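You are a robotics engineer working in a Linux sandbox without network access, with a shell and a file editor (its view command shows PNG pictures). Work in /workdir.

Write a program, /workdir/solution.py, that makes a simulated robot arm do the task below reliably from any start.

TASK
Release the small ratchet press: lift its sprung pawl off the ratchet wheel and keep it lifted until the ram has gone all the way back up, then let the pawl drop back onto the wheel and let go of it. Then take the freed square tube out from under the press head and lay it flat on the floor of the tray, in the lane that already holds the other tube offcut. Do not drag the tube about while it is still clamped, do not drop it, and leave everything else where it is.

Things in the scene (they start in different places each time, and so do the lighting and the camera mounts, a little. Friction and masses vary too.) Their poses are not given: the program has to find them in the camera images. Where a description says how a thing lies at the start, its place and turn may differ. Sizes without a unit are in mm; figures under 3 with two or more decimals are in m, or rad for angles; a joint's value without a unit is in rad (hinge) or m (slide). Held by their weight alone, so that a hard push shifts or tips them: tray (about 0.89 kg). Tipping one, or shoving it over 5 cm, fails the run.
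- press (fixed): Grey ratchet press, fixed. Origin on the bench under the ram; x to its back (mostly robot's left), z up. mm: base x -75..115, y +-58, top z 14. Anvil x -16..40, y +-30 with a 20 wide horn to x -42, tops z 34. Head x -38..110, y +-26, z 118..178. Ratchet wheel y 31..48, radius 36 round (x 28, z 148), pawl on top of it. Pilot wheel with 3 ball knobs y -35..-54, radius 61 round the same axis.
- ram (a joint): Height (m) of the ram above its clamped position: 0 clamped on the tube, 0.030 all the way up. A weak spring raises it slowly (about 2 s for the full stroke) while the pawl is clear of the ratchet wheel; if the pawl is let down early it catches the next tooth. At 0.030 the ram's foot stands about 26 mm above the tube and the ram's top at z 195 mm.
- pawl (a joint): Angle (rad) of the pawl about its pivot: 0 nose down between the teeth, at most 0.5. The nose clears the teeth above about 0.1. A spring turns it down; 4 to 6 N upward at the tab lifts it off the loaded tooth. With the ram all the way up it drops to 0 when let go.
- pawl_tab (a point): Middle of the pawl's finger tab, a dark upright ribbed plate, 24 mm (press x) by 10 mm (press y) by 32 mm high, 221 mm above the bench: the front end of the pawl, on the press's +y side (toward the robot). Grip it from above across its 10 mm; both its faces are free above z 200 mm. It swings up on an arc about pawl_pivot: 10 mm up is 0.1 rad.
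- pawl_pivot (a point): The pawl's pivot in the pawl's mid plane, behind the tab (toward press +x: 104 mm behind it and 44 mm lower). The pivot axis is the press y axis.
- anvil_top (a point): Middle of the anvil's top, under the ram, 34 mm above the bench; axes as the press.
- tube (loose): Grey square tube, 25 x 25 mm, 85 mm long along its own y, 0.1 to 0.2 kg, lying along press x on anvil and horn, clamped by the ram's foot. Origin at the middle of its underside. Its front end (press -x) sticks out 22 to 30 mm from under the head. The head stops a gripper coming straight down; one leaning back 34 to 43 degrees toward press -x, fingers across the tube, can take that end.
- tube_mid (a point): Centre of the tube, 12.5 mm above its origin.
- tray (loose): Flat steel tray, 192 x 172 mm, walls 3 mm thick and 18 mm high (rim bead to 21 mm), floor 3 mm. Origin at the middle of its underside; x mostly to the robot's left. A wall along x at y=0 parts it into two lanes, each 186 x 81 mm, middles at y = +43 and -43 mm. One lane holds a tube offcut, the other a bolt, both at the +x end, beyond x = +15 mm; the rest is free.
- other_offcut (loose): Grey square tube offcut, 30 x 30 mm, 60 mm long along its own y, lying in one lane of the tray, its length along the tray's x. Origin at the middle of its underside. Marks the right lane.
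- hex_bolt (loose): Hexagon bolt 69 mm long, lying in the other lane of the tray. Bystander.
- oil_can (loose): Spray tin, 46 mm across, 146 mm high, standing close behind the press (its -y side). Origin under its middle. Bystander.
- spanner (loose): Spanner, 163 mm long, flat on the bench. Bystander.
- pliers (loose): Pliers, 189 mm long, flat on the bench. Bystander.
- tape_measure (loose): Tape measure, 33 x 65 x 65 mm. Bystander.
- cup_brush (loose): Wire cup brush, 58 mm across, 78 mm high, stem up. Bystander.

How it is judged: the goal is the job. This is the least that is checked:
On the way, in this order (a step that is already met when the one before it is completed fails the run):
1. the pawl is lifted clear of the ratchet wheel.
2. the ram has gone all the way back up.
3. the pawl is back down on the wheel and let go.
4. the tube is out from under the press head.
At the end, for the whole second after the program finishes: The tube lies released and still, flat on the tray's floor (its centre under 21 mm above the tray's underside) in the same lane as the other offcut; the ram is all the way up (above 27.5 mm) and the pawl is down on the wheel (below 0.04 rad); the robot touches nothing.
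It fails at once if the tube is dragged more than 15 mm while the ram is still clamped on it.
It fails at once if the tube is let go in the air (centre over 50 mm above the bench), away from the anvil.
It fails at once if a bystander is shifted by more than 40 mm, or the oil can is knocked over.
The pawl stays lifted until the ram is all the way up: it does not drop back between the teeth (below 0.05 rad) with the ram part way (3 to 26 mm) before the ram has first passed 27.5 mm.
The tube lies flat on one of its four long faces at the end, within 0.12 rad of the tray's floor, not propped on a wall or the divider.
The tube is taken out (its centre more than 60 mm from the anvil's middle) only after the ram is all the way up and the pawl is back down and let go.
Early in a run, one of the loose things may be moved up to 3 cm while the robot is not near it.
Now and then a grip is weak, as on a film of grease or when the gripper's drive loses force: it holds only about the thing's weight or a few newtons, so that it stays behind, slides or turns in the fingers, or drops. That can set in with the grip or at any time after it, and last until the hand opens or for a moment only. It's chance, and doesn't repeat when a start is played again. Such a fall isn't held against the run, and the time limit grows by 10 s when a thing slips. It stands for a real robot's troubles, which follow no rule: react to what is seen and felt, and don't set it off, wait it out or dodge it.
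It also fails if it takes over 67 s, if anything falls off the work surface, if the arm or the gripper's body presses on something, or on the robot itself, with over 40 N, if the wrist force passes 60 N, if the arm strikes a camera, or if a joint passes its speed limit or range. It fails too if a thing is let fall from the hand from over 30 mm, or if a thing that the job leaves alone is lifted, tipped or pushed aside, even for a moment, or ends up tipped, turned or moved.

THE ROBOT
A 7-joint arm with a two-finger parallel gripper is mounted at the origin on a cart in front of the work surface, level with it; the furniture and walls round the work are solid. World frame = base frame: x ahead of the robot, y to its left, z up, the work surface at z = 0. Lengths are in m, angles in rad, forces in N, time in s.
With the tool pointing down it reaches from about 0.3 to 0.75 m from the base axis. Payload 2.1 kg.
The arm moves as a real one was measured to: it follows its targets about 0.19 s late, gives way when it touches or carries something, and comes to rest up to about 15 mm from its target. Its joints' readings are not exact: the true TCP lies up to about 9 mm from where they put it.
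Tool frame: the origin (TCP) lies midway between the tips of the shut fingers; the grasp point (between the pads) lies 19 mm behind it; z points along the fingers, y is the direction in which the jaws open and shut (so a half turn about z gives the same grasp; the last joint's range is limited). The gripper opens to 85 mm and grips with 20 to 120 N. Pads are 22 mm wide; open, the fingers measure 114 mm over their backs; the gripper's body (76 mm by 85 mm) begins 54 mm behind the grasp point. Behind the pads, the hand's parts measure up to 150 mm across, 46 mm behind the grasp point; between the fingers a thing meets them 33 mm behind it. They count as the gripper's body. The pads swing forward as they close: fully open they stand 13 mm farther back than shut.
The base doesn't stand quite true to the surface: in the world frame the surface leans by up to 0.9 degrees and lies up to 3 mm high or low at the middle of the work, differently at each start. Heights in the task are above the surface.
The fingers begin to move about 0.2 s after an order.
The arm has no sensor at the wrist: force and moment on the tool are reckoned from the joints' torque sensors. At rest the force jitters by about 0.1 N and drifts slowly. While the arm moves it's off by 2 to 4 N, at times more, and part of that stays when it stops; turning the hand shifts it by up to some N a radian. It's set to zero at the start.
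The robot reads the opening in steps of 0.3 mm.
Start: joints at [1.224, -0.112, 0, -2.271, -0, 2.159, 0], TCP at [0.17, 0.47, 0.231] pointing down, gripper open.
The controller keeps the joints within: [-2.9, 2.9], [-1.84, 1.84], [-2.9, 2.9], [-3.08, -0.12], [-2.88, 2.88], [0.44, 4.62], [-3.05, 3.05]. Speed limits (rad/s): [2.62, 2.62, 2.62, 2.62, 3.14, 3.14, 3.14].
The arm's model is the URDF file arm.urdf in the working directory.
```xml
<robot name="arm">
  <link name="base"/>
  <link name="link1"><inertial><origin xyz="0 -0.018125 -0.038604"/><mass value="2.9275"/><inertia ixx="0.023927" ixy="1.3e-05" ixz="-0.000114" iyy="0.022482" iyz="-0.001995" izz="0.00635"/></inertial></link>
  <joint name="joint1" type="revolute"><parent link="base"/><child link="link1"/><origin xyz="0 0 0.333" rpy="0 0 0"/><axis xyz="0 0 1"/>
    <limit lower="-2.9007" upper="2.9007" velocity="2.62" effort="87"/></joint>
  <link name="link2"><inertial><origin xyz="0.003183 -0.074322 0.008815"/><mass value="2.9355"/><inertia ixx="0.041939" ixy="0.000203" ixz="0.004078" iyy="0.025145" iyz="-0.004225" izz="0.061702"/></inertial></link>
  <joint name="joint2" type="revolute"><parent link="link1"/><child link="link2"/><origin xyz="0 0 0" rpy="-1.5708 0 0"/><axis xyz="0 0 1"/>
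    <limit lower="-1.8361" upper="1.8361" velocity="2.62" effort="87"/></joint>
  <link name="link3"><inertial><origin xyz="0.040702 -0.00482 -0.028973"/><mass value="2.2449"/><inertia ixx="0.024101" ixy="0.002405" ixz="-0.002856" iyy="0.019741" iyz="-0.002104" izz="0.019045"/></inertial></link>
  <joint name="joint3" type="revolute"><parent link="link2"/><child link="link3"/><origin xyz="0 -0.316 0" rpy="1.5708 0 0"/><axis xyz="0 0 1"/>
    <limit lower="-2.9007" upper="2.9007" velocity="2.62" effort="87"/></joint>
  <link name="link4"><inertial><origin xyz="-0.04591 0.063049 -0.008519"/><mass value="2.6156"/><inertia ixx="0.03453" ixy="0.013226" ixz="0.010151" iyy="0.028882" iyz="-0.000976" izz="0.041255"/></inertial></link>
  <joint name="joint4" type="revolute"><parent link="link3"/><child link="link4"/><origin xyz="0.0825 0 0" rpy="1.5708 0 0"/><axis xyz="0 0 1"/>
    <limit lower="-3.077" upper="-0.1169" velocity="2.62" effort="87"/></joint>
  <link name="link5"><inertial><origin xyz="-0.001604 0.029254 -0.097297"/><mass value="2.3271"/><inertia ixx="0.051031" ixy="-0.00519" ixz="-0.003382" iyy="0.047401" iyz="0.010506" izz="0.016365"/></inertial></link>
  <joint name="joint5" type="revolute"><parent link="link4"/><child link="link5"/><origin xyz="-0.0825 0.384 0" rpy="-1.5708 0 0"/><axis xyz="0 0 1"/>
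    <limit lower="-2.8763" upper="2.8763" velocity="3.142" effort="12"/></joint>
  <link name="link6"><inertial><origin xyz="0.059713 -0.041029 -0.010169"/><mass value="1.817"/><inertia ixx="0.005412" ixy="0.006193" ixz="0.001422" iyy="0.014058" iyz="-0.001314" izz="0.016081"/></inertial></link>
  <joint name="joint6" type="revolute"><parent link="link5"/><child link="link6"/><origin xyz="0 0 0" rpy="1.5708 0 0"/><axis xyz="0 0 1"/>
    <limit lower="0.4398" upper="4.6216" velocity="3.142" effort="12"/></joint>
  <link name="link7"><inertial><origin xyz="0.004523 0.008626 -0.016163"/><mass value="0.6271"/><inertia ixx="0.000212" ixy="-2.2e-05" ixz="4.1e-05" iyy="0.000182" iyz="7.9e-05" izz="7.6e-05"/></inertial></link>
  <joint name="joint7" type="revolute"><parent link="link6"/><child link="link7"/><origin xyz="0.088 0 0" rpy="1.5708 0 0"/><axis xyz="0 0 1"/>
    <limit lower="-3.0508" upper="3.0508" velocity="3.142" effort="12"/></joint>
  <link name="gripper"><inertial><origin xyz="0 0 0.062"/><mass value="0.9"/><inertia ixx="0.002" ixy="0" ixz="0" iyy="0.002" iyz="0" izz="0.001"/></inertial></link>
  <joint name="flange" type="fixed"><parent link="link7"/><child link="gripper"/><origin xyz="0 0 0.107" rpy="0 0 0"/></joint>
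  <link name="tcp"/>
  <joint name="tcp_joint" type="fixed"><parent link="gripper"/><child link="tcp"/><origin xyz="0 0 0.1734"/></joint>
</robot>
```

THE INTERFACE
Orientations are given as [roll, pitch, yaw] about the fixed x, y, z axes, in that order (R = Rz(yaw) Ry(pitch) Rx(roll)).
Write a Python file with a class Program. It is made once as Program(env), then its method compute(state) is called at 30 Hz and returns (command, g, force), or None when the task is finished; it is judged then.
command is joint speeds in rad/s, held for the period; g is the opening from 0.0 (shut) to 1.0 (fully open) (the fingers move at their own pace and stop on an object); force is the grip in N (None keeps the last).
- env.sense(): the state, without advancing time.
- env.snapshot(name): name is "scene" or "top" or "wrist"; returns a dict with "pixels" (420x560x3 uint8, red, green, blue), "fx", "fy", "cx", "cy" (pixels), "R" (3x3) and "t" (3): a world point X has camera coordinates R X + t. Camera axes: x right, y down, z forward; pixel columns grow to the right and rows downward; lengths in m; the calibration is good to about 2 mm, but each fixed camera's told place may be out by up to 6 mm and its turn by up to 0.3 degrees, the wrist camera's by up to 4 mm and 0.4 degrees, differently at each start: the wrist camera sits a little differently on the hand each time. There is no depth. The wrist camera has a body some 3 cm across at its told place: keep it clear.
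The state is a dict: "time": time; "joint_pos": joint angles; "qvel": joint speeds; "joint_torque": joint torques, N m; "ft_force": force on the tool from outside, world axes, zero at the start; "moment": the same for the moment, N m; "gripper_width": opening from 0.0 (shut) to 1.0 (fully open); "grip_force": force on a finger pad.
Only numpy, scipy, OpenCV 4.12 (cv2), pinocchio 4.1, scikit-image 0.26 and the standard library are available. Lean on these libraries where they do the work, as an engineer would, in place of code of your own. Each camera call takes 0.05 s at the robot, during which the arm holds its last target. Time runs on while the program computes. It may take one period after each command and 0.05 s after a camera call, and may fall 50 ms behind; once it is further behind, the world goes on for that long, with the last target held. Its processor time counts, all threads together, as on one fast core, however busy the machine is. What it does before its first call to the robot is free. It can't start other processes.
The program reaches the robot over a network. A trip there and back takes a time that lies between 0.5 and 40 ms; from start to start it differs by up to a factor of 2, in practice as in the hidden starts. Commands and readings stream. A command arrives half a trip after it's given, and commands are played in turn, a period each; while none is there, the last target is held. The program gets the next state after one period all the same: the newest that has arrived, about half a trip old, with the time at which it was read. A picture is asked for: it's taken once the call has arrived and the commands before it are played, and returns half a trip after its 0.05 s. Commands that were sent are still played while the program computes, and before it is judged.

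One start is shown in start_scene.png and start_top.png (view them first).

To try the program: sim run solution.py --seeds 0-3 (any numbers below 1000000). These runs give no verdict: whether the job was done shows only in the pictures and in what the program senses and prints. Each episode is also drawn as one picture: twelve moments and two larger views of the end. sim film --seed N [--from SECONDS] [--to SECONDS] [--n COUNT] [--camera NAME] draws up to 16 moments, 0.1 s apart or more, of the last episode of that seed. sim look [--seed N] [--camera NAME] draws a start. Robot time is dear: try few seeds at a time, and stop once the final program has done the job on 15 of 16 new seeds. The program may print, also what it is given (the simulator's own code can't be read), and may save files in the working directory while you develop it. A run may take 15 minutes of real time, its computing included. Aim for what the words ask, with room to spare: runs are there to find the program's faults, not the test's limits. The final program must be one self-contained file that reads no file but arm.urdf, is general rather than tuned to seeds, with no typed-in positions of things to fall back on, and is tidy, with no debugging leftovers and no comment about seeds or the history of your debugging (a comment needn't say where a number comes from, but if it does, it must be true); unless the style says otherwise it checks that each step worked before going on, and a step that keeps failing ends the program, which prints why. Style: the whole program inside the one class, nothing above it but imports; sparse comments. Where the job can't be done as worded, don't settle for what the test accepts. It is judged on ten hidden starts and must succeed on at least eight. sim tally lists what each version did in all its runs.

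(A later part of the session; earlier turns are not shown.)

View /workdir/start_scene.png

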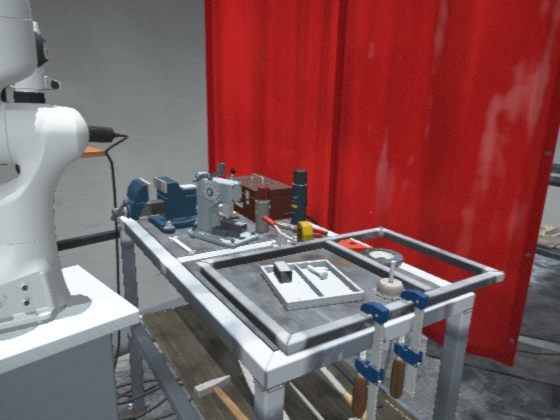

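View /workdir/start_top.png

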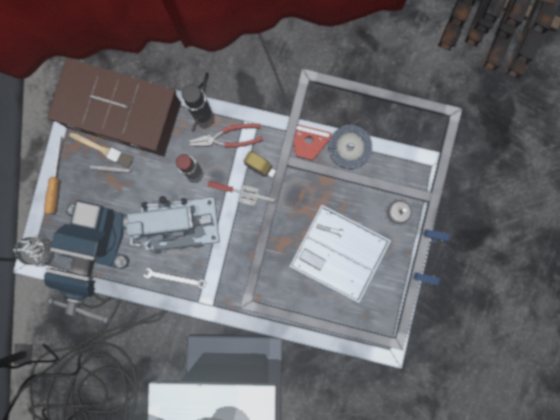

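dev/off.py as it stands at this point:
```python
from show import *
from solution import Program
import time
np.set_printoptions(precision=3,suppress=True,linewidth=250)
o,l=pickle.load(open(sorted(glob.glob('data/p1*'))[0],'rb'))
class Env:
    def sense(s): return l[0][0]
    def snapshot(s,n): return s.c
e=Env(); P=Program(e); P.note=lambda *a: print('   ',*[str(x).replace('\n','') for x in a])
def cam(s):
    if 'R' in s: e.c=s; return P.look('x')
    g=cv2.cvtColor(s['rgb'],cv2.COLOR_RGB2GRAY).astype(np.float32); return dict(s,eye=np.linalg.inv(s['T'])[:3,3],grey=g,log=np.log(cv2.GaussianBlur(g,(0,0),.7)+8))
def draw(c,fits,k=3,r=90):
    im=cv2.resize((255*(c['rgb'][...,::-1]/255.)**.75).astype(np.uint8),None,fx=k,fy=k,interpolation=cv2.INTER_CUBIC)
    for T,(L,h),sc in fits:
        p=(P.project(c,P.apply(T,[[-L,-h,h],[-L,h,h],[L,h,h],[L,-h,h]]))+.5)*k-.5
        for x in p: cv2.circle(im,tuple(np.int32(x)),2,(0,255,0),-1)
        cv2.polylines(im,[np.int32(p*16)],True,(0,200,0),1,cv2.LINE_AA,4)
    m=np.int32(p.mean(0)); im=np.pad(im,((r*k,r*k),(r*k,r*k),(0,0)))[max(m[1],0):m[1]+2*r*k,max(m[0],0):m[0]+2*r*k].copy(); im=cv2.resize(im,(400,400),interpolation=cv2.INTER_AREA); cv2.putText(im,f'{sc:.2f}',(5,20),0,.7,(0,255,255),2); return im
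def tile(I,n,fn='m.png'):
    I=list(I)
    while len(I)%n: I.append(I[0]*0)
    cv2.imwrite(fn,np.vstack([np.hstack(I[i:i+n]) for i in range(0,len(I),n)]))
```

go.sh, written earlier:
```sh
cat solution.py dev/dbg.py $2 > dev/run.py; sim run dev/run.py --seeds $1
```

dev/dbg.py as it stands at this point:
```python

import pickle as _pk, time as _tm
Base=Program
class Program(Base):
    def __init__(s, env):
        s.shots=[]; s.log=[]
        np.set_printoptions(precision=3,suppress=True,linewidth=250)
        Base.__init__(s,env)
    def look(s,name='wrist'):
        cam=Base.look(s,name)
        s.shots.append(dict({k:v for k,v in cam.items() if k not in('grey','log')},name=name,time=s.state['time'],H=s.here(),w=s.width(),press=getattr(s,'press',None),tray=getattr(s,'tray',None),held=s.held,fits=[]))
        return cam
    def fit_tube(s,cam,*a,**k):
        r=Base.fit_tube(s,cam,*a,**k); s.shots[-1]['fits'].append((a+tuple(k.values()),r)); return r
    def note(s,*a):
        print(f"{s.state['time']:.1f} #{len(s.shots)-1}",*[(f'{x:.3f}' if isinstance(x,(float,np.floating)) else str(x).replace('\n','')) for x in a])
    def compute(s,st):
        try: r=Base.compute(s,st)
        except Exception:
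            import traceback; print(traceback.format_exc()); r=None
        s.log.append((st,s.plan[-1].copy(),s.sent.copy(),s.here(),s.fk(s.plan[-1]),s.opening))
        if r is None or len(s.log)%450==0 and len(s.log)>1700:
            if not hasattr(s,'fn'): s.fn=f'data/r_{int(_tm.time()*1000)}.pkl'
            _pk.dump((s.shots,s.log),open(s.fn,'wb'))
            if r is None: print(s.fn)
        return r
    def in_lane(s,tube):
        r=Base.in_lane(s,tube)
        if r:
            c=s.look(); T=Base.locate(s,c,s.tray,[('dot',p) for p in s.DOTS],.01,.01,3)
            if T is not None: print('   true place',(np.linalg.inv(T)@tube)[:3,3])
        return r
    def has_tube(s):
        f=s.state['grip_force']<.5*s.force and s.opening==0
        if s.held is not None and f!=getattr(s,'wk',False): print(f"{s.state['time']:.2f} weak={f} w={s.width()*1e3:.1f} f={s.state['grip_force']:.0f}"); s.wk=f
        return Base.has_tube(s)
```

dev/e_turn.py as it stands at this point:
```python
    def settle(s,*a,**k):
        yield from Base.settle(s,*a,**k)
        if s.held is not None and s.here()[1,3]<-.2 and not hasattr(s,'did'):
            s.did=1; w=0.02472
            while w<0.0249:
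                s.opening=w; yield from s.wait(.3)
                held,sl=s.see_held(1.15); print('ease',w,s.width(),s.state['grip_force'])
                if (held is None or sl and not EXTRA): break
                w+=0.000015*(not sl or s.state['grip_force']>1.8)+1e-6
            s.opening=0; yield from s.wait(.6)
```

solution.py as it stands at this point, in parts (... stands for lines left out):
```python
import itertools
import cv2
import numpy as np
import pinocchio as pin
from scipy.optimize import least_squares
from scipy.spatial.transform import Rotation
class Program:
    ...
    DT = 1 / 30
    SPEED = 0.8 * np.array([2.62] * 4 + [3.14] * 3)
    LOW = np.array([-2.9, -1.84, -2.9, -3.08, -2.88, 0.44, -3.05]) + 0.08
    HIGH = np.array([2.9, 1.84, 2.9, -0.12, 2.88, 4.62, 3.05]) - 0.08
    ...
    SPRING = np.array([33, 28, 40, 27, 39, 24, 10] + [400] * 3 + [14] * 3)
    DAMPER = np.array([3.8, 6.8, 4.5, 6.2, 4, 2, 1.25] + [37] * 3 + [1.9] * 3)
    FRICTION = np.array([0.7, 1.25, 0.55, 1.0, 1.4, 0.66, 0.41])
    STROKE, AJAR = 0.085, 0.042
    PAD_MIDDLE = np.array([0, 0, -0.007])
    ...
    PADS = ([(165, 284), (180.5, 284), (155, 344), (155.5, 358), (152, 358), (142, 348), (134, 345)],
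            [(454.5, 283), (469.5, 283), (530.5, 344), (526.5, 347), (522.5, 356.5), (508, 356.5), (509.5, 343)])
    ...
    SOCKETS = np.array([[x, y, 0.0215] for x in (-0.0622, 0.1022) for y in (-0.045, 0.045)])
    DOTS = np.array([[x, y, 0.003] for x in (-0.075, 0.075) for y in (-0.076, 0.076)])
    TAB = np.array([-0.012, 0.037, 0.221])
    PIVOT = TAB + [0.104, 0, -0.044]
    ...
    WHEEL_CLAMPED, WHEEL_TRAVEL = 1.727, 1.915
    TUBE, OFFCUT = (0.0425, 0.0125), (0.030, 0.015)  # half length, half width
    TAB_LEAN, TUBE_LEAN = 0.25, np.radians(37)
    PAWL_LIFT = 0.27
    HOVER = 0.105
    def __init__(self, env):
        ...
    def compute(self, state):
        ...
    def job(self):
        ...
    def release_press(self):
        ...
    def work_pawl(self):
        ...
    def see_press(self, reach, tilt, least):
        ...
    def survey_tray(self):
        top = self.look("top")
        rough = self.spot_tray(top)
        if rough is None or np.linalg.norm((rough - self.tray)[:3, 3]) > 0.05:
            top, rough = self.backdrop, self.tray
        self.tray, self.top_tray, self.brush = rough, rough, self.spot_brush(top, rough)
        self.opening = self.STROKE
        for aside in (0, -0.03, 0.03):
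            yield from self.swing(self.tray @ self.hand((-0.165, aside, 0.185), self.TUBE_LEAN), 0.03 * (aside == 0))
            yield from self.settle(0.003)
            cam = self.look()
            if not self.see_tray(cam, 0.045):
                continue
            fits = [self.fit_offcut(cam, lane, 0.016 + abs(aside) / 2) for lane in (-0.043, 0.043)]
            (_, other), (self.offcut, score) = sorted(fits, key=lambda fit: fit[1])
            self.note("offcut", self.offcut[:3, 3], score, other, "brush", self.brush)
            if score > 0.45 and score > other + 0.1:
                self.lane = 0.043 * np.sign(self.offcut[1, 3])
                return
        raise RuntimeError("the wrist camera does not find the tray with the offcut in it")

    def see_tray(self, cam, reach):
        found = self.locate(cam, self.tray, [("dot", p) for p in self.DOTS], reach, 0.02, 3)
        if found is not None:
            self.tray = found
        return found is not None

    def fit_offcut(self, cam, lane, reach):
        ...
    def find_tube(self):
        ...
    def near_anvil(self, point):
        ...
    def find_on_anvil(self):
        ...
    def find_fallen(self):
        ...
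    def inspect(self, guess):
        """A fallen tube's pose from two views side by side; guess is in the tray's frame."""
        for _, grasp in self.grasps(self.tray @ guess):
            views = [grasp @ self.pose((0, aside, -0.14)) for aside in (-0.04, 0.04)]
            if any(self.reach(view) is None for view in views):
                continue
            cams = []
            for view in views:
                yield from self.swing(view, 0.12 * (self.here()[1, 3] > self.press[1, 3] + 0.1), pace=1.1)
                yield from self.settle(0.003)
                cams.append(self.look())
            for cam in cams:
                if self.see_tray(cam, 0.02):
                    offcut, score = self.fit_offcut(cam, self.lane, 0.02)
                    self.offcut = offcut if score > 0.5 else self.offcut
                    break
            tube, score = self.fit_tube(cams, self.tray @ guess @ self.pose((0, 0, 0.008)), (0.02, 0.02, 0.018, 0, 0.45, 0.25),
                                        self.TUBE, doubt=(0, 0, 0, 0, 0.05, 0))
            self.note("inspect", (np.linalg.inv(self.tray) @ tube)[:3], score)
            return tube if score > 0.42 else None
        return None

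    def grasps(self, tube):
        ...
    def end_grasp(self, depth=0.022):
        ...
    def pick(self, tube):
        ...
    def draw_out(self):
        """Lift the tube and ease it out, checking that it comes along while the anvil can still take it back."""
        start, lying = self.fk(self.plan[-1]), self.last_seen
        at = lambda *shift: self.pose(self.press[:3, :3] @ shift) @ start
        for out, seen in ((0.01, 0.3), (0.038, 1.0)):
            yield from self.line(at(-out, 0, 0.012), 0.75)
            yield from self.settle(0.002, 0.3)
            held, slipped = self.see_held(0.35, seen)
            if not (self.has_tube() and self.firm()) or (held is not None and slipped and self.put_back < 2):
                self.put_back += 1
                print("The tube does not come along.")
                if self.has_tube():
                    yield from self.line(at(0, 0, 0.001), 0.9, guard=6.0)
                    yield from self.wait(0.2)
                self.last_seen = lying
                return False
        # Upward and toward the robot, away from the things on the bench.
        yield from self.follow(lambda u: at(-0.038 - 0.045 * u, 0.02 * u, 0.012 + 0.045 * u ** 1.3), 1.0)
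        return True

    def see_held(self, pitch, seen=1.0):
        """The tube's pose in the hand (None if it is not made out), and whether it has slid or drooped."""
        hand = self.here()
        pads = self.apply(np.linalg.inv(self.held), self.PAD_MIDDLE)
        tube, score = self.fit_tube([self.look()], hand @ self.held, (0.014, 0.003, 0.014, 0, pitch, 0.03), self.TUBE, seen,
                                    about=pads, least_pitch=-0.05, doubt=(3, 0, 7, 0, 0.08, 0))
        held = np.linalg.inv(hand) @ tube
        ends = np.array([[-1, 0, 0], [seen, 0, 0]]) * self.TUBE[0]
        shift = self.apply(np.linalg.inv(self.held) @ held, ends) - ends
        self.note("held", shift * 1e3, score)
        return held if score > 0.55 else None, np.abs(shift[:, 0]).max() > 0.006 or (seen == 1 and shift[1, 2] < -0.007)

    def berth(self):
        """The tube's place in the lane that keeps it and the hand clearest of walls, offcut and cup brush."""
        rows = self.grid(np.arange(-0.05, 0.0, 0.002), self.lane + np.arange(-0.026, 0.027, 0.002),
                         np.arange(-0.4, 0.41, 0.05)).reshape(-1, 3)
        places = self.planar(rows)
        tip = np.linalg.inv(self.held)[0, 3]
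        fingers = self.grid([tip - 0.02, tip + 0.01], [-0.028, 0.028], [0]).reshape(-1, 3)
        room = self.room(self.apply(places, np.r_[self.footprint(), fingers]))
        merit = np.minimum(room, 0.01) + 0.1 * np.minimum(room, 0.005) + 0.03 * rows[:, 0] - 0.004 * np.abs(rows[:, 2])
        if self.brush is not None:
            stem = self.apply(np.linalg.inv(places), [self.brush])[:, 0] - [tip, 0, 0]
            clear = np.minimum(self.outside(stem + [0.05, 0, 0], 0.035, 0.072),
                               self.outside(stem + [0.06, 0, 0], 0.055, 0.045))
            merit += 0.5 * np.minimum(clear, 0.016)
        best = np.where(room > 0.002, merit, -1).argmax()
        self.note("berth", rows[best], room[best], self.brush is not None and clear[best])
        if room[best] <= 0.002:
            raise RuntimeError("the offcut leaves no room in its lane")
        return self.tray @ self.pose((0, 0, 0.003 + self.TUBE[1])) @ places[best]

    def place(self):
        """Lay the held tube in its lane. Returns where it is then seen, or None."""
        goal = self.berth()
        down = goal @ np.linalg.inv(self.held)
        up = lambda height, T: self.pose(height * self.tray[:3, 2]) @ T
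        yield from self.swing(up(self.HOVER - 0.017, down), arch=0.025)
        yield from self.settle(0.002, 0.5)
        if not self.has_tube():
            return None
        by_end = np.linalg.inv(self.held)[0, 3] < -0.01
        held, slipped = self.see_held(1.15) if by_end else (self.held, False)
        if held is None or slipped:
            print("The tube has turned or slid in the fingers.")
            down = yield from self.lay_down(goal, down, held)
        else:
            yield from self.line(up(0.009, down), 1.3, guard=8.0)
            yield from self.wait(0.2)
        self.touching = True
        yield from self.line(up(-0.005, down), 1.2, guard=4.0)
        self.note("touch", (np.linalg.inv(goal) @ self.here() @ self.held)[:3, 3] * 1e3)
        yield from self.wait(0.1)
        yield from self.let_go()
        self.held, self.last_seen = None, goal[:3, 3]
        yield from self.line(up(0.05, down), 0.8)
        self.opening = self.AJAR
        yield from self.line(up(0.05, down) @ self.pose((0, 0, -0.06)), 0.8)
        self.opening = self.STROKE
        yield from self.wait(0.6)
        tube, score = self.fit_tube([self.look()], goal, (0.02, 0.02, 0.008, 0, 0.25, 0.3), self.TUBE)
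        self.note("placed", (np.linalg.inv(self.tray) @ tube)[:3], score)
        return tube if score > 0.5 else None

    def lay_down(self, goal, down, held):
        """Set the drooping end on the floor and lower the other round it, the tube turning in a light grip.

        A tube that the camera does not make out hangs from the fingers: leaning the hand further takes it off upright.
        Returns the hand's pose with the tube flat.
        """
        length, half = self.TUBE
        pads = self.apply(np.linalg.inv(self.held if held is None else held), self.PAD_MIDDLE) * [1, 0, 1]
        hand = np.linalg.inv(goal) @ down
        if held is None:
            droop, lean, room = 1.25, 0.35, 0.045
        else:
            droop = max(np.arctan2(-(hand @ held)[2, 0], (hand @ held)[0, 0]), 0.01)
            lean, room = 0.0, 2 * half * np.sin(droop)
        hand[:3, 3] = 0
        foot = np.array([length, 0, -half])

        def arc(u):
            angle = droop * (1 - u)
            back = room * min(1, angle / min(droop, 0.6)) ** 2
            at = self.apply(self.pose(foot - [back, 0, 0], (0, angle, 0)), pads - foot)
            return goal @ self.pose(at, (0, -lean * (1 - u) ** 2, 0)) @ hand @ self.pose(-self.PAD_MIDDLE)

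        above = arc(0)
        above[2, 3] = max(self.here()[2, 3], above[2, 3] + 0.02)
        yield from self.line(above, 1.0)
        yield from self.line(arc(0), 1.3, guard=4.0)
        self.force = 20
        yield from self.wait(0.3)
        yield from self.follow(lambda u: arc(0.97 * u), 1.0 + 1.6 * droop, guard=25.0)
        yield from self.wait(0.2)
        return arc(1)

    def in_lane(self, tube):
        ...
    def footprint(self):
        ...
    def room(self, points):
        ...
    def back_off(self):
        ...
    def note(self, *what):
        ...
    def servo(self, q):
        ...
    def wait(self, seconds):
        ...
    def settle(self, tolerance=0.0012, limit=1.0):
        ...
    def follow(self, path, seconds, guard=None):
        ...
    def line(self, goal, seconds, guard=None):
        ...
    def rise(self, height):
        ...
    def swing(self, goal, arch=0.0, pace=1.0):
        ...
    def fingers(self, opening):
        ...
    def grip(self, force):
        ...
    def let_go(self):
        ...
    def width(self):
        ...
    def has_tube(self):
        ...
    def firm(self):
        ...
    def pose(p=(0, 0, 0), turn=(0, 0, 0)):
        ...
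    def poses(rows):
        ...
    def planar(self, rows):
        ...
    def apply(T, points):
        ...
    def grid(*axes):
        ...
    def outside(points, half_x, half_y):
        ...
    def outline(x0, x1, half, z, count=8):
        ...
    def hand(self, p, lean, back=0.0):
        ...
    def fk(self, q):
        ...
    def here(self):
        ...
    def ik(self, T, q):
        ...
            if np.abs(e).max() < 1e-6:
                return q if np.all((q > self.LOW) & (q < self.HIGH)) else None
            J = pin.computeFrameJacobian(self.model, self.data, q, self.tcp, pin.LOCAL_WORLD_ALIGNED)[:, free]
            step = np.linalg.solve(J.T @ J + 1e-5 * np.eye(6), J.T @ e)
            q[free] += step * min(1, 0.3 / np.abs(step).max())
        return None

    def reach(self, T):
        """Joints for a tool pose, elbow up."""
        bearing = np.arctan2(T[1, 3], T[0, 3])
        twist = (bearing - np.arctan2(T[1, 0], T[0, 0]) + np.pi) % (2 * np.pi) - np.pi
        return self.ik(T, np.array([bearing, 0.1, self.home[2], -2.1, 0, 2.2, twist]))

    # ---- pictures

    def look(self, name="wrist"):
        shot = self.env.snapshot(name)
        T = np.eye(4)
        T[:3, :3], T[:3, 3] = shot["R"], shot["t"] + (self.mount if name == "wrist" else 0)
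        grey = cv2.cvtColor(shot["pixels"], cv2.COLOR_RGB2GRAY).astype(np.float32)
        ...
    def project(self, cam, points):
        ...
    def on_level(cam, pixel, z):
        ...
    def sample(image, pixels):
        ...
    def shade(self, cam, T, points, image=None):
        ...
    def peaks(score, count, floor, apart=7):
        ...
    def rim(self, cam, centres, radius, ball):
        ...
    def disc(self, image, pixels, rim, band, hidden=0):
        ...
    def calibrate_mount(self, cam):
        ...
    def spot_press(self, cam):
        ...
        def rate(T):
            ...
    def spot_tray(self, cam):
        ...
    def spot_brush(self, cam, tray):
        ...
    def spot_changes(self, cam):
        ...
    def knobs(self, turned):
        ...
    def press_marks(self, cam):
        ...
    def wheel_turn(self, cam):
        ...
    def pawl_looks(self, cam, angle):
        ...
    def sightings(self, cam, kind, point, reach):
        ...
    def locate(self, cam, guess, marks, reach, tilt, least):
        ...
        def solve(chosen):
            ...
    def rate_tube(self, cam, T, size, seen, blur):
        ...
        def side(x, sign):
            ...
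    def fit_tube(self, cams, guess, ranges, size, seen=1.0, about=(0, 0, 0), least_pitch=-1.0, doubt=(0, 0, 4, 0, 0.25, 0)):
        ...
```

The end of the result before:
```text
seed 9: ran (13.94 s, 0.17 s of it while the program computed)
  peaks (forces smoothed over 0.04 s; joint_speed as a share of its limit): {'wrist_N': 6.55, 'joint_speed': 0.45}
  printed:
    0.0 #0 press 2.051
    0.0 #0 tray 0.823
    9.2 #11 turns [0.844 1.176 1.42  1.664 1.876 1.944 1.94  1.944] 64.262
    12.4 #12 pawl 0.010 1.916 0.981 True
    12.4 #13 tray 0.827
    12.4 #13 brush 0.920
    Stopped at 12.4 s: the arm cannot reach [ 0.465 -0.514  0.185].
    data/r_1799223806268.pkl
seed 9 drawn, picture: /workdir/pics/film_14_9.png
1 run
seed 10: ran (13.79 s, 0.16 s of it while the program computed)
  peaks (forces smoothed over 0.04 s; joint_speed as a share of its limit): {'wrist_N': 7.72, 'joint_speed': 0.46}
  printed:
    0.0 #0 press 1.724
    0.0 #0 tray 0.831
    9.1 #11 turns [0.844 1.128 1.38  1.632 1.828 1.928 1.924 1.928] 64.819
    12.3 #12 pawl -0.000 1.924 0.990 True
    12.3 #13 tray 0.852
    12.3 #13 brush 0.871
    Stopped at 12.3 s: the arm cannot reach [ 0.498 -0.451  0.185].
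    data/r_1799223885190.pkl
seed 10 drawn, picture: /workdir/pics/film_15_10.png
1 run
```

```bash
cd /workdir; cat > dev/t7.py <<'E'
from off import *
P.note=lambda *a:None
R=[]
for i in list(range(1,7))+list(range(9,33))+list(range(49,79)):
    img=cv2.imread(f'pics/look_{i}.png'); c=cam(dict(o[0],pixels=img[...,::-1].copy())); R.append((P.spot_press(c),P.spot_tray(c)))
pickle.dump(R,open('data/poses.pk','wb'))
E
python3 dev/t7.py; cat > dev/t8.py <<'E'
from off import *
R=pickle.load(open('data/poses.pk','rb')); L=P.TUBE_LEAN
def q4(T):
    q=P.reach(T); return 9 if q is None else q[3]
for name,f in dict(survey=lambda A,B:B@P.hand((-.165,0,.185),L),survey2=lambda A,B:B@P.hand((-.125,0,.135),L),far=lambda A,B:B@P.hand((-.05,-.043,.012),L),farhover=lambda A,B:B@P.hand((-.05,-.043,.105),L),farcheck=lambda A,B:B@P.hand((-.05,-.043,.062),L,.06),faryaw=lambda A,B:B@P.pose((-.05,-.04,0),(0,0,-.3))@P.hand((0,0,.012),L),anvil=lambda A,B:A@P.hand((-.042,0,.048),L,.14),anvil0=lambda A,B:A@P.hand((-.042,0,.048),L),v1=lambda A,B:A@P.hand((-.095,0,.28),.45)).items():
    print(name,np.sort([q4(f(A,B)) for A,B in R if A[0,3]>.4])[::-1][:16].round(2))
print(sorted([(round(np.hypot(*B[:2,3]),3),*B[:2,3].round(3),round(np.degrees(np.arctan2(B[1,0],B[0,0])))) for A,B in R])[-8:])
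E
python3 dev/t8.py
```

```text
survey [ 9.    9.    9.    9.    9.    9.    9.    9.    9.    9.   -0.59 -0.61 -0.67 -0.76 -0.8  -0.84]
survey2 [ 9.   -0.5  -0.53 -0.75 -0.75 -0.79 -0.81 -0.85 -0.99 -1.03 -1.08 -1.12 -1.13 -1.14 -1.17 -1.18]
far [-0.86 -0.95 -1.01 -1.1  -1.1  -1.13 -1.14 -1.15 -1.18 -1.21 -1.21 -1.22 -1.25 -1.25 -1.3  -1.3 ]
farhover [-0.9  -0.98 -1.03 -1.11 -1.12 -1.15 -1.15 -1.17 -1.2  -1.23 -1.24 -1.24 -1.28 -1.28 -1.32 -1.32]
farcheck [ 9.   -0.61 -0.63 -0.78 -0.84 -0.86 -0.89 -0.9  -1.01 -1.02 -1.03 -1.06 -1.12 -1.13 -1.15 -1.15]
faryaw [-1.29 -1.34 -1.35 -1.39 -1.41 -1.42 -1.44 -1.44 -1.49 -1.5  -1.51 -1.51 -1.54 -1.54 -1.56 -1.57]
anvil [-1.27 -1.3  -1.5  -1.62 -1.63 -1.66 -1.68 -1.69 -1.73 -1.73 -1.75 -1.75 -1.78 -1.79 -1.79 -1.8 ]
anvil0 [-1.63 -1.67 -1.8  -1.83 -1.83 -1.85 -1.87 -1.87 -1.88 -1.88 -1.9  -1.91 -1.94 -1.98 -1.99 -2.  ]
v1 [-1.43 -1.47 -1.62 -1.67 -1.67 -1.7  -1.72 -1.73 -1.73 -1.74 -1.74 -1.77 -1.8  -1.83 -1.83 -1.84]
[(np.float64(0.612), np.float64(0.501), np.float64(-0.352), 73), (np.float64(0.614), np.float64(0.546), np.float64(-0.28), 82), (np.float64(0.616), np.float64(0.516), np.float64(-0.337), 67), (np.float64(0.625), np.float64(0.525), np.float64(-0.34), 64), (np.float64(0.627), np.float64(0.552), np.float64(-0.298), 73), (np.float64(0.632), np.float64(0.549), np.float64(-0.313), 82), (np.float64(0.635), np.float64(0.561), np.float64(-0.298), 67), (np.float64(0.638), np.float64(0.567), np.float64(-0.292), 85)]
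```

```bash
cd /workdir; python3 - <<'E'
exec(open('dev/ed.py').read())
rep('''            yield from self.swing(self.tray @ self.hand((-0.165, aside, 0.185), self.TUBE_LEAN), 0.03 * (aside == 0))
''','''            yield from self.swing(self.view(self.tray, (-0.02, aside, 0), 0.22), 0.03 * (aside == 0))
''')
rep("if not self.see_tray(cam, 0.045):","if not self.see_tray(cam, 0.045, 0.02, 3):")
rep("if self.see_tray(cam, 0.02):","if self.see_tray(cam, 0.02, 0.02, 3):")
rep("def see_tray(self, cam, reach):","def see_tray(self, cam, reach, tilt, least):")
rep("for p in self.DOTS], reach, 0.02, 3)","for p in self.DOTS], reach, tilt, least)")
rep('''    def see_tray(''','''    def view(self, frame, target, back):
        """A pose to look at the target from, leaning as near to the tube's grasp as the arm's reach allows."""
        views = [frame @ self.hand(target, lean, back) for lean in np.linspace(self.TUBE_LEAN, 0, 8)]
        return next((T for T in views if self.reach(T, bend=0.95) is not None), views[-1])

    def see_tray(''')
between("    def reach(","    # ---- pictures",'''    def reach(self, T, bend=0.7):
        """Joints for a tool pose with the elbow up and bent by at least this much, or None."""
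        bearing = np.arctan2(T[1, 3], T[0, 3])
        twist = (bearing - np.arctan2(T[1, 0], T[0, 0]) + np.pi) % (2 * np.pi) - np.pi
        q = self.ik(T, np.array([bearing, 0.1, self.home[2], -2.1, 0, 2.2, twist]))
        return q if q is not None and q[3] < -bend else None

''')
between("    def berth","    def lay_down",'''    def berth(self):
        """The tube's pose in the tray's frame that keeps it and the hand clearest of walls, offcut and cup brush."""
        floor, hand = self.pose((0, 0, 0.003 + self.TUBE[1])), np.linalg.inv(self.held)
        yaws = [yaw for yaw in np.arange(-0.4, 0.41, 0.05)
                if self.reach(self.tray @ floor @ self.pose((-0.03, self.lane, 0), (0, 0, yaw)) @ hand, 0.9) is not None]
        if not yaws:
            raise RuntimeError("the offcut's lane is out of reach")
        rows = self.grid(np.arange(-0.05, 0, 0.002), self.lane + np.arange(-0.026, 0.027, 0.002), yaws).reshape(-1, 3)
        places, tip = self.planar(rows), hand[0, 3]
        fingers = self.grid([tip - 0.02, tip + 0.01], [-0.028, 0.028], [0]).reshape(-1, 3)
        room = self.room(self.apply(places, np.r_[self.footprint(), fingers]))
        merit = np.minimum(room, 0.01) + 0.1 * np.minimum(room, 0.005) + 0.03 * rows[:, 0] - 0.004 * np.abs(rows[:, 2])
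        if self.brush is not None:
            stem = self.apply(np.linalg.inv(places), [self.brush])[:, 0] - [tip, 0, 0]
            knuckles = self.outside(stem + [0.05, 0, 0], 0.035, 0.072)
            body = self.outside(stem + [0.06, 0, 0], 0.055, 0.045)
            merit += 0.5 * np.minimum(np.minimum(knuckles, body), 0.016)
        best = np.where(room > 0.002, merit, -1).argmax()
        self.note("berth", rows[best], room[best], self.brush is not None and min(knuckles[best], body[best]))
        if room[best] <= 0.002:
            raise RuntimeError("the offcut leaves no room in its lane")
        return floor @ places[best]

    def place(self):
        """Lay the held tube in its lane. Returns where it is then seen, or None."""
        berth = self.berth()
        up = lambda height, T: self.pose(height * self.tray[:3, 2]) @ T
        yield from self.swing(up(self.HOVER - 0.017, self.tray @ berth @ np.linalg.inv(self.held)), arch=0.025)
        yield from self.settle(0.002, 0.5)
        cam = self.look()
        self.see_tray(cam, 0.012, 0.005, 2)
        goal = self.tray @ berth
        down = goal @ np.linalg.inv(self.held)
        by_end = np.linalg.inv(self.held)[0, 3] < -0.01
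        held, slipped = self.see_held(cam, 1.15) if by_end else (self.held, False)
        if not self.has_tube():
            print("The tube has dropped.")
            return None
        if held is None or slipped:
            print("The tube has turned or slid in the fingers.")
            down = yield from self.lay_down(goal, down, held)
        else:
            yield from self.line(up(0.009, down), 1.3, guard=8.0)
            yield from self.wait(0.2)
        self.touching = True
        yield from self.line(up(-0.005, down), 1.2, guard=4.0)
        self.note("touch", (np.linalg.inv(goal) @ self.here() @ self.held)[:3, 3] * 1e3)
        yield from self.wait(0.1)
        self.held = None
        yield from self.let_go()
        yield from self.line(up(0.06, down), 0.8)
        yield from self.line(self.view(goal, (0, 0, 0), 0.125), 0.9)
        self.opening = self.STROKE
        yield from self.wait(0.6)
        cam = self.look()
        self.see_tray(cam, 0.012, 0.005, 2)
        tube, score = self.fit_tube([cam], self.tray @ berth, (0.025, 0.02, 0.008, 0, 0.25, 0.3), self.TUBE)
        self.note("placed", (np.linalg.inv(self.tray) @ tube)[:3], score)
        return tube if score > 0.5 else None

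''')
rep("self.see_held(0.35, seen)","self.see_held(self.look(), 0.35, seen)")
rep("def see_held(self, pitch","def see_held(self, cam, pitch")
rep("self.fit_tube([self.look()], hand","self.fit_tube([cam], hand")
rep('''            droop, lean, room = 1.25, 0.35, 0.045
''','''            leans = (a for a in (0.35, 0.2, 0.1) if self.reach(goal @ self.pose((0.02, 0, 0.05), (0, -a, 0)) @ hand, 0.8) is not None)
            lean = next(leans, 0.0)
            droop, room = np.pi / 2 - lean, 0.045
''')
rep("        yield from self.line(above, 1.0)","        yield from self.line(above, 1.1)")
save()
E
sed -i 's/s.see_held(1.15)/s.see_held(s.look(),1.15)/' dev/e_turn.py dev/e1.py dev/e2.py; python3 - <<'E'
s=open('/workdir/dev/dbg.py').read()
a=s.index("    def in_lane"); b=s.index("    def has_tube")
open('/workdir/dev/dbg.py','w').write(s[:a]+s[b:])
E
bash dev/go.sh 9 dev/e1.py | tail -n +9; bash dev/go.sh 10 dev/e2.py | tail -n +9
```

```text
    12.5 #12 pawl 0.010 1.908 0.980 True
    12.5 #13 tray 0.828
    12.5 #13 brush 0.920
    14.7 #14 locate 4 [3, 2, 1, 0] [0.955 0.926 0.952 0.854] 0.848 [-13.273  12.815   1.894  -0.47   15.194  42.549]
    14.7 #14 offcut [ 0.052 -0.042  0.018] 0.661 0.313 brush [-0.122 -0.139  0.02 ]
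    16.9 #15 locate 5 [4, 1, 0] [0.99  0.896 0.86 ] 0.604 [-1.038  6.518 -3.732 -3.971  3.667 -1.015]
    18.0 #16 locate 5 [4, 1, 0] [0.988 0.874 0.835] 0.158 [ 1.578 -0.44   0.609  0.909 -0.599  1.317]
    18.0 #16 anvil [[ 0.999  0.053  0.    -0.024] [-0.053  0.999  0.    -0.   ] [ 0.    -0.     1.     0.046]] 0.696
    21.4 #17 held [[ 1.087 -0.584 -0.371] [ 1.072 -0.262  0.861]] 0.676
    22.4 #18 held [[ 1.583 -0.365  0.006] [ 1.581 -0.835 -0.386]] 0.675
    23.5 #18 berth [-0.032 -0.045 -0.   ] 0.010 0.022
    25.6 #19 held [[ 0.537 -0.466 -0.641] [ 0.467 -0.121  2.787]] 0.629
    ease 0.02472 0.02478834894613583 5.723142027854919
    26.0 #20 held [[ 1.058 -0.386 -0.462] [ 1.034 -0.328  1.596]] 0.635
    ease 0.024735999999999998 0.02478834894613583 5.1041243970394135
    26.4 #21 held [[ 0.938 -0.284  0.196] [ 0.923 -0.282  1.773]] 0.638
    ease 0.024751999999999996 0.02478834894613583 4.58330512046814
    26.9 #22 held [[ 0.937 -0.363 -0.474] [ 0.907 -0.401  1.771]] 0.623
    ease 0.024767999999999995 0.02478834894613583 3.9603453129529953
    27.3 #23 held [[ 0.617 -0.812  0.117] [ 0.594 -0.131 -1.74 ]] 0.633
    ease 0.024783999999999994 0.02478834894613583 3.2937517762184143
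    27.7 #24 held [[ -0.933   0.07    6.275] [ -6.087  -0.407 -22.869]] 0.662
    ease 0.024799999999999992 0.02478834894613583 2.7560947090387344
    27.86 weak=True w=24.8 f=3
    28.06 weak=False w=23.0 f=64
    28.4 #25 locate 4 [3, 2, 1] [0.957 0.95  0.962] 0.621 [ 0.59  -1.77   0.221 -3.281  2.185 -1.915]
    28.4 #25 held [[  1.93   -0.333  10.886] [-13.569   1.313 -38.021]] 0.483
    The tube has turned or slid in the fingers.
    30.7 #25 guard 0.846 [-1.932 -2.265 -2.405 -2.201 -2.099 -2.024 -1.897 -1.989 -1.958 -1.37  -1.94  -1.891 -2.063 -1.826 -1.528 -2.109 -1.431 -1.03  -1.408 -1.536 -1.619 -2.47  -2.38  -2.373 -1.911 -1.988 -2.259 -2.061 -2.558 -
    33.3 #25 guard 0.703 [ 1.765  1.498  1.934  4.656 14.198  6.457  5.749  8.324  9.022  8.547  8.79   8.81   8.338  8.828  9.621 10.127 10.642 10.893 11.195 11.389 11.697 11.941 12.352 12.573 12.309 12.385 12.339 12.726 12.475 1
    34.7 #25 touch [ 6.578  5.757 -6.445]
    37.7 #26 locate 4 [3, 2, 1, 0] [0.959 0.859 0.929 0.906] 1.172 [-1.736 -1.488  0.589  0.874  3.529 20.61 ]
    37.7 #26 placed [[ 1.     0.001 -0.001 -0.019] [-0.001  1.     0.    -0.041] [ 0.001  0.     1.     0.015]] 0.690
    Done at 37.7 s.
    data/r_1799224148695.pkl
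seed 9 drawn, picture: /workdir/pics/film_16_9.png
1 run
    12.3 #12 pawl -0.000 1.924 0.990 True
    12.3 #13 tray 0.852
    12.3 #13 brush 0.870
    14.4 #14 locate 4 [3, 2, 1, 0] [0.941 0.947 0.936 0.906] 1.127 [-12.817   4.837   1.962   7.314  17.64    3.641]
    14.4 #14 offcut [0.055 0.045 0.018] 0.597 0.298 brush [-0.134 -0.094  0.02 ]
    16.6 #15 locate 5 [4, 1, 0] [0.994 0.951 0.973] 0.990 [-2.218  7.097 -3.928 -8.337  5.721 -1.982]
    17.8 #16 locate 5 [4, 1, 0] [0.997 0.953 0.945] 1.088 [ 1.931 -0.206  1.229 -1.433 -3.011  2.826]
    17.8 #16 anvil [[ 1.     0.011  0.    -0.022] [-0.011  1.     0.     0.003] [ 0.    -0.     1.     0.046]] 0.698
    21.2 #17 held [[-1.673 -0.686 -0.828] [-1.735 -0.494  1.784]] 0.784
    22.2 #18 held [[ 1.609 -0.591 -0.382] [ 1.59  -0.713  1.421]] 0.800
    23.3 #18 berth [-0.03   0.041 -0.   ] 0.010 0.063
    25.2 #19 held [[ 0.59  -0.486  1.578] [ 0.59  -0.499  1.592]] 0.739
    ease 0.02472 0.02478834894613583 6.593651175498962
    25.6 #20 held [[ 0.262 -0.666 -0.071] [ 0.257  0.066 -0.56 ]] 0.724
    ease 0.024735999999999998 0.02478834894613583 4.850583001971245
    26.0 #21 held [[ 0.342 -0.608 -0.102] [ 0.339  0.052 -0.264]] 0.726
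    ease 0.024751999999999996 0.02478834894613583 4.303095638751984
    26.4 #22 held [[ 1.301 -0.426  2.029] [ 0.84  -0.327 -6.809]] 0.743
    ease 0.024767999999999995 0.02478834894613583 3.7690287083387375
    26.8 #23 held [[ -2.066   0.172  17.049] [-46.253   0.796 -57.509]] 0.631
    ease 0.024783999999999994 0.02478834894613583 3.0493710190057755
    27.2 #24 held [[ -2.427   0.572  19.089] [-46.75   -1.031 -55.528]] 0.611
    ease 0.024799999999999992 0.02478834894613583 2.524081952869892
    27.6 #25 held [[ -2.425   0.61   19.554] [-46.96    0.471 -55.196]] 0.609
    ease 0.02481599999999999 0.02478834894613583 2.0082712545990944
    28.0 #26 held [[ -2.313   0.819  20.448] [-50.076  -1.138 -55.937]] 0.672
    ease 0.02483199999999999 0.02478834894613583 1.4769975654780865
    28.4 #27 held [[  2.135   1.064  11.449] [-11.709   0.712 -35.044]] 0.479
    ease 0.02483299999999999 0.02478834894613583 1.3375765085220337
    28.50 weak=True w=24.8 f=1
    28.70 weak=False w=23.0 f=57
    29.1 #28 locate 4 [3, 2] [0.909 0.946] 0.291 [ 3.184 -1.382  2.169 -0.231 -0.001  8.092]
    29.1 #28 held [[  2.427   0.112  11.191] [-11.542   0.667 -35.492]] 0.458
    The tube has turned or slid in the fingers.
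    31.5 #28 guard 0.949 [-1.412 -1.194 -1.542 -1.15  -1.131 -1.104 -0.766 -0.694 -0.941 -0.694 -0.963 -1.066 -0.736 -0.445 -0.819 -0.679 -0.42   0.076 -0.029 -0.219 -0.014  0.454  0.58   0.338 -0.234  0.08  -0.261 -0.617 -0.96  -
    36.1 #28 touch [ 4.389  2.796 -3.094]
    39.1 #29 locate 4 [3, 2, 1, 0] [0.942 0.939 0.933 0.939] 0.820 [-0.469  1.749 -1.241 -4.131  0.97   0.211]
    39.1 #29 placed [[ 1.    -0.022 -0.014 -0.018] [ 0.022  1.    -0.     0.042] [ 0.014 -0.     1.     0.012]] 0.700
    Done at 39.1 s.
    data/r_1799224332004.pkl
seed 10 drawn, picture: /workdir/pics/film_17_10.png
1 run
```

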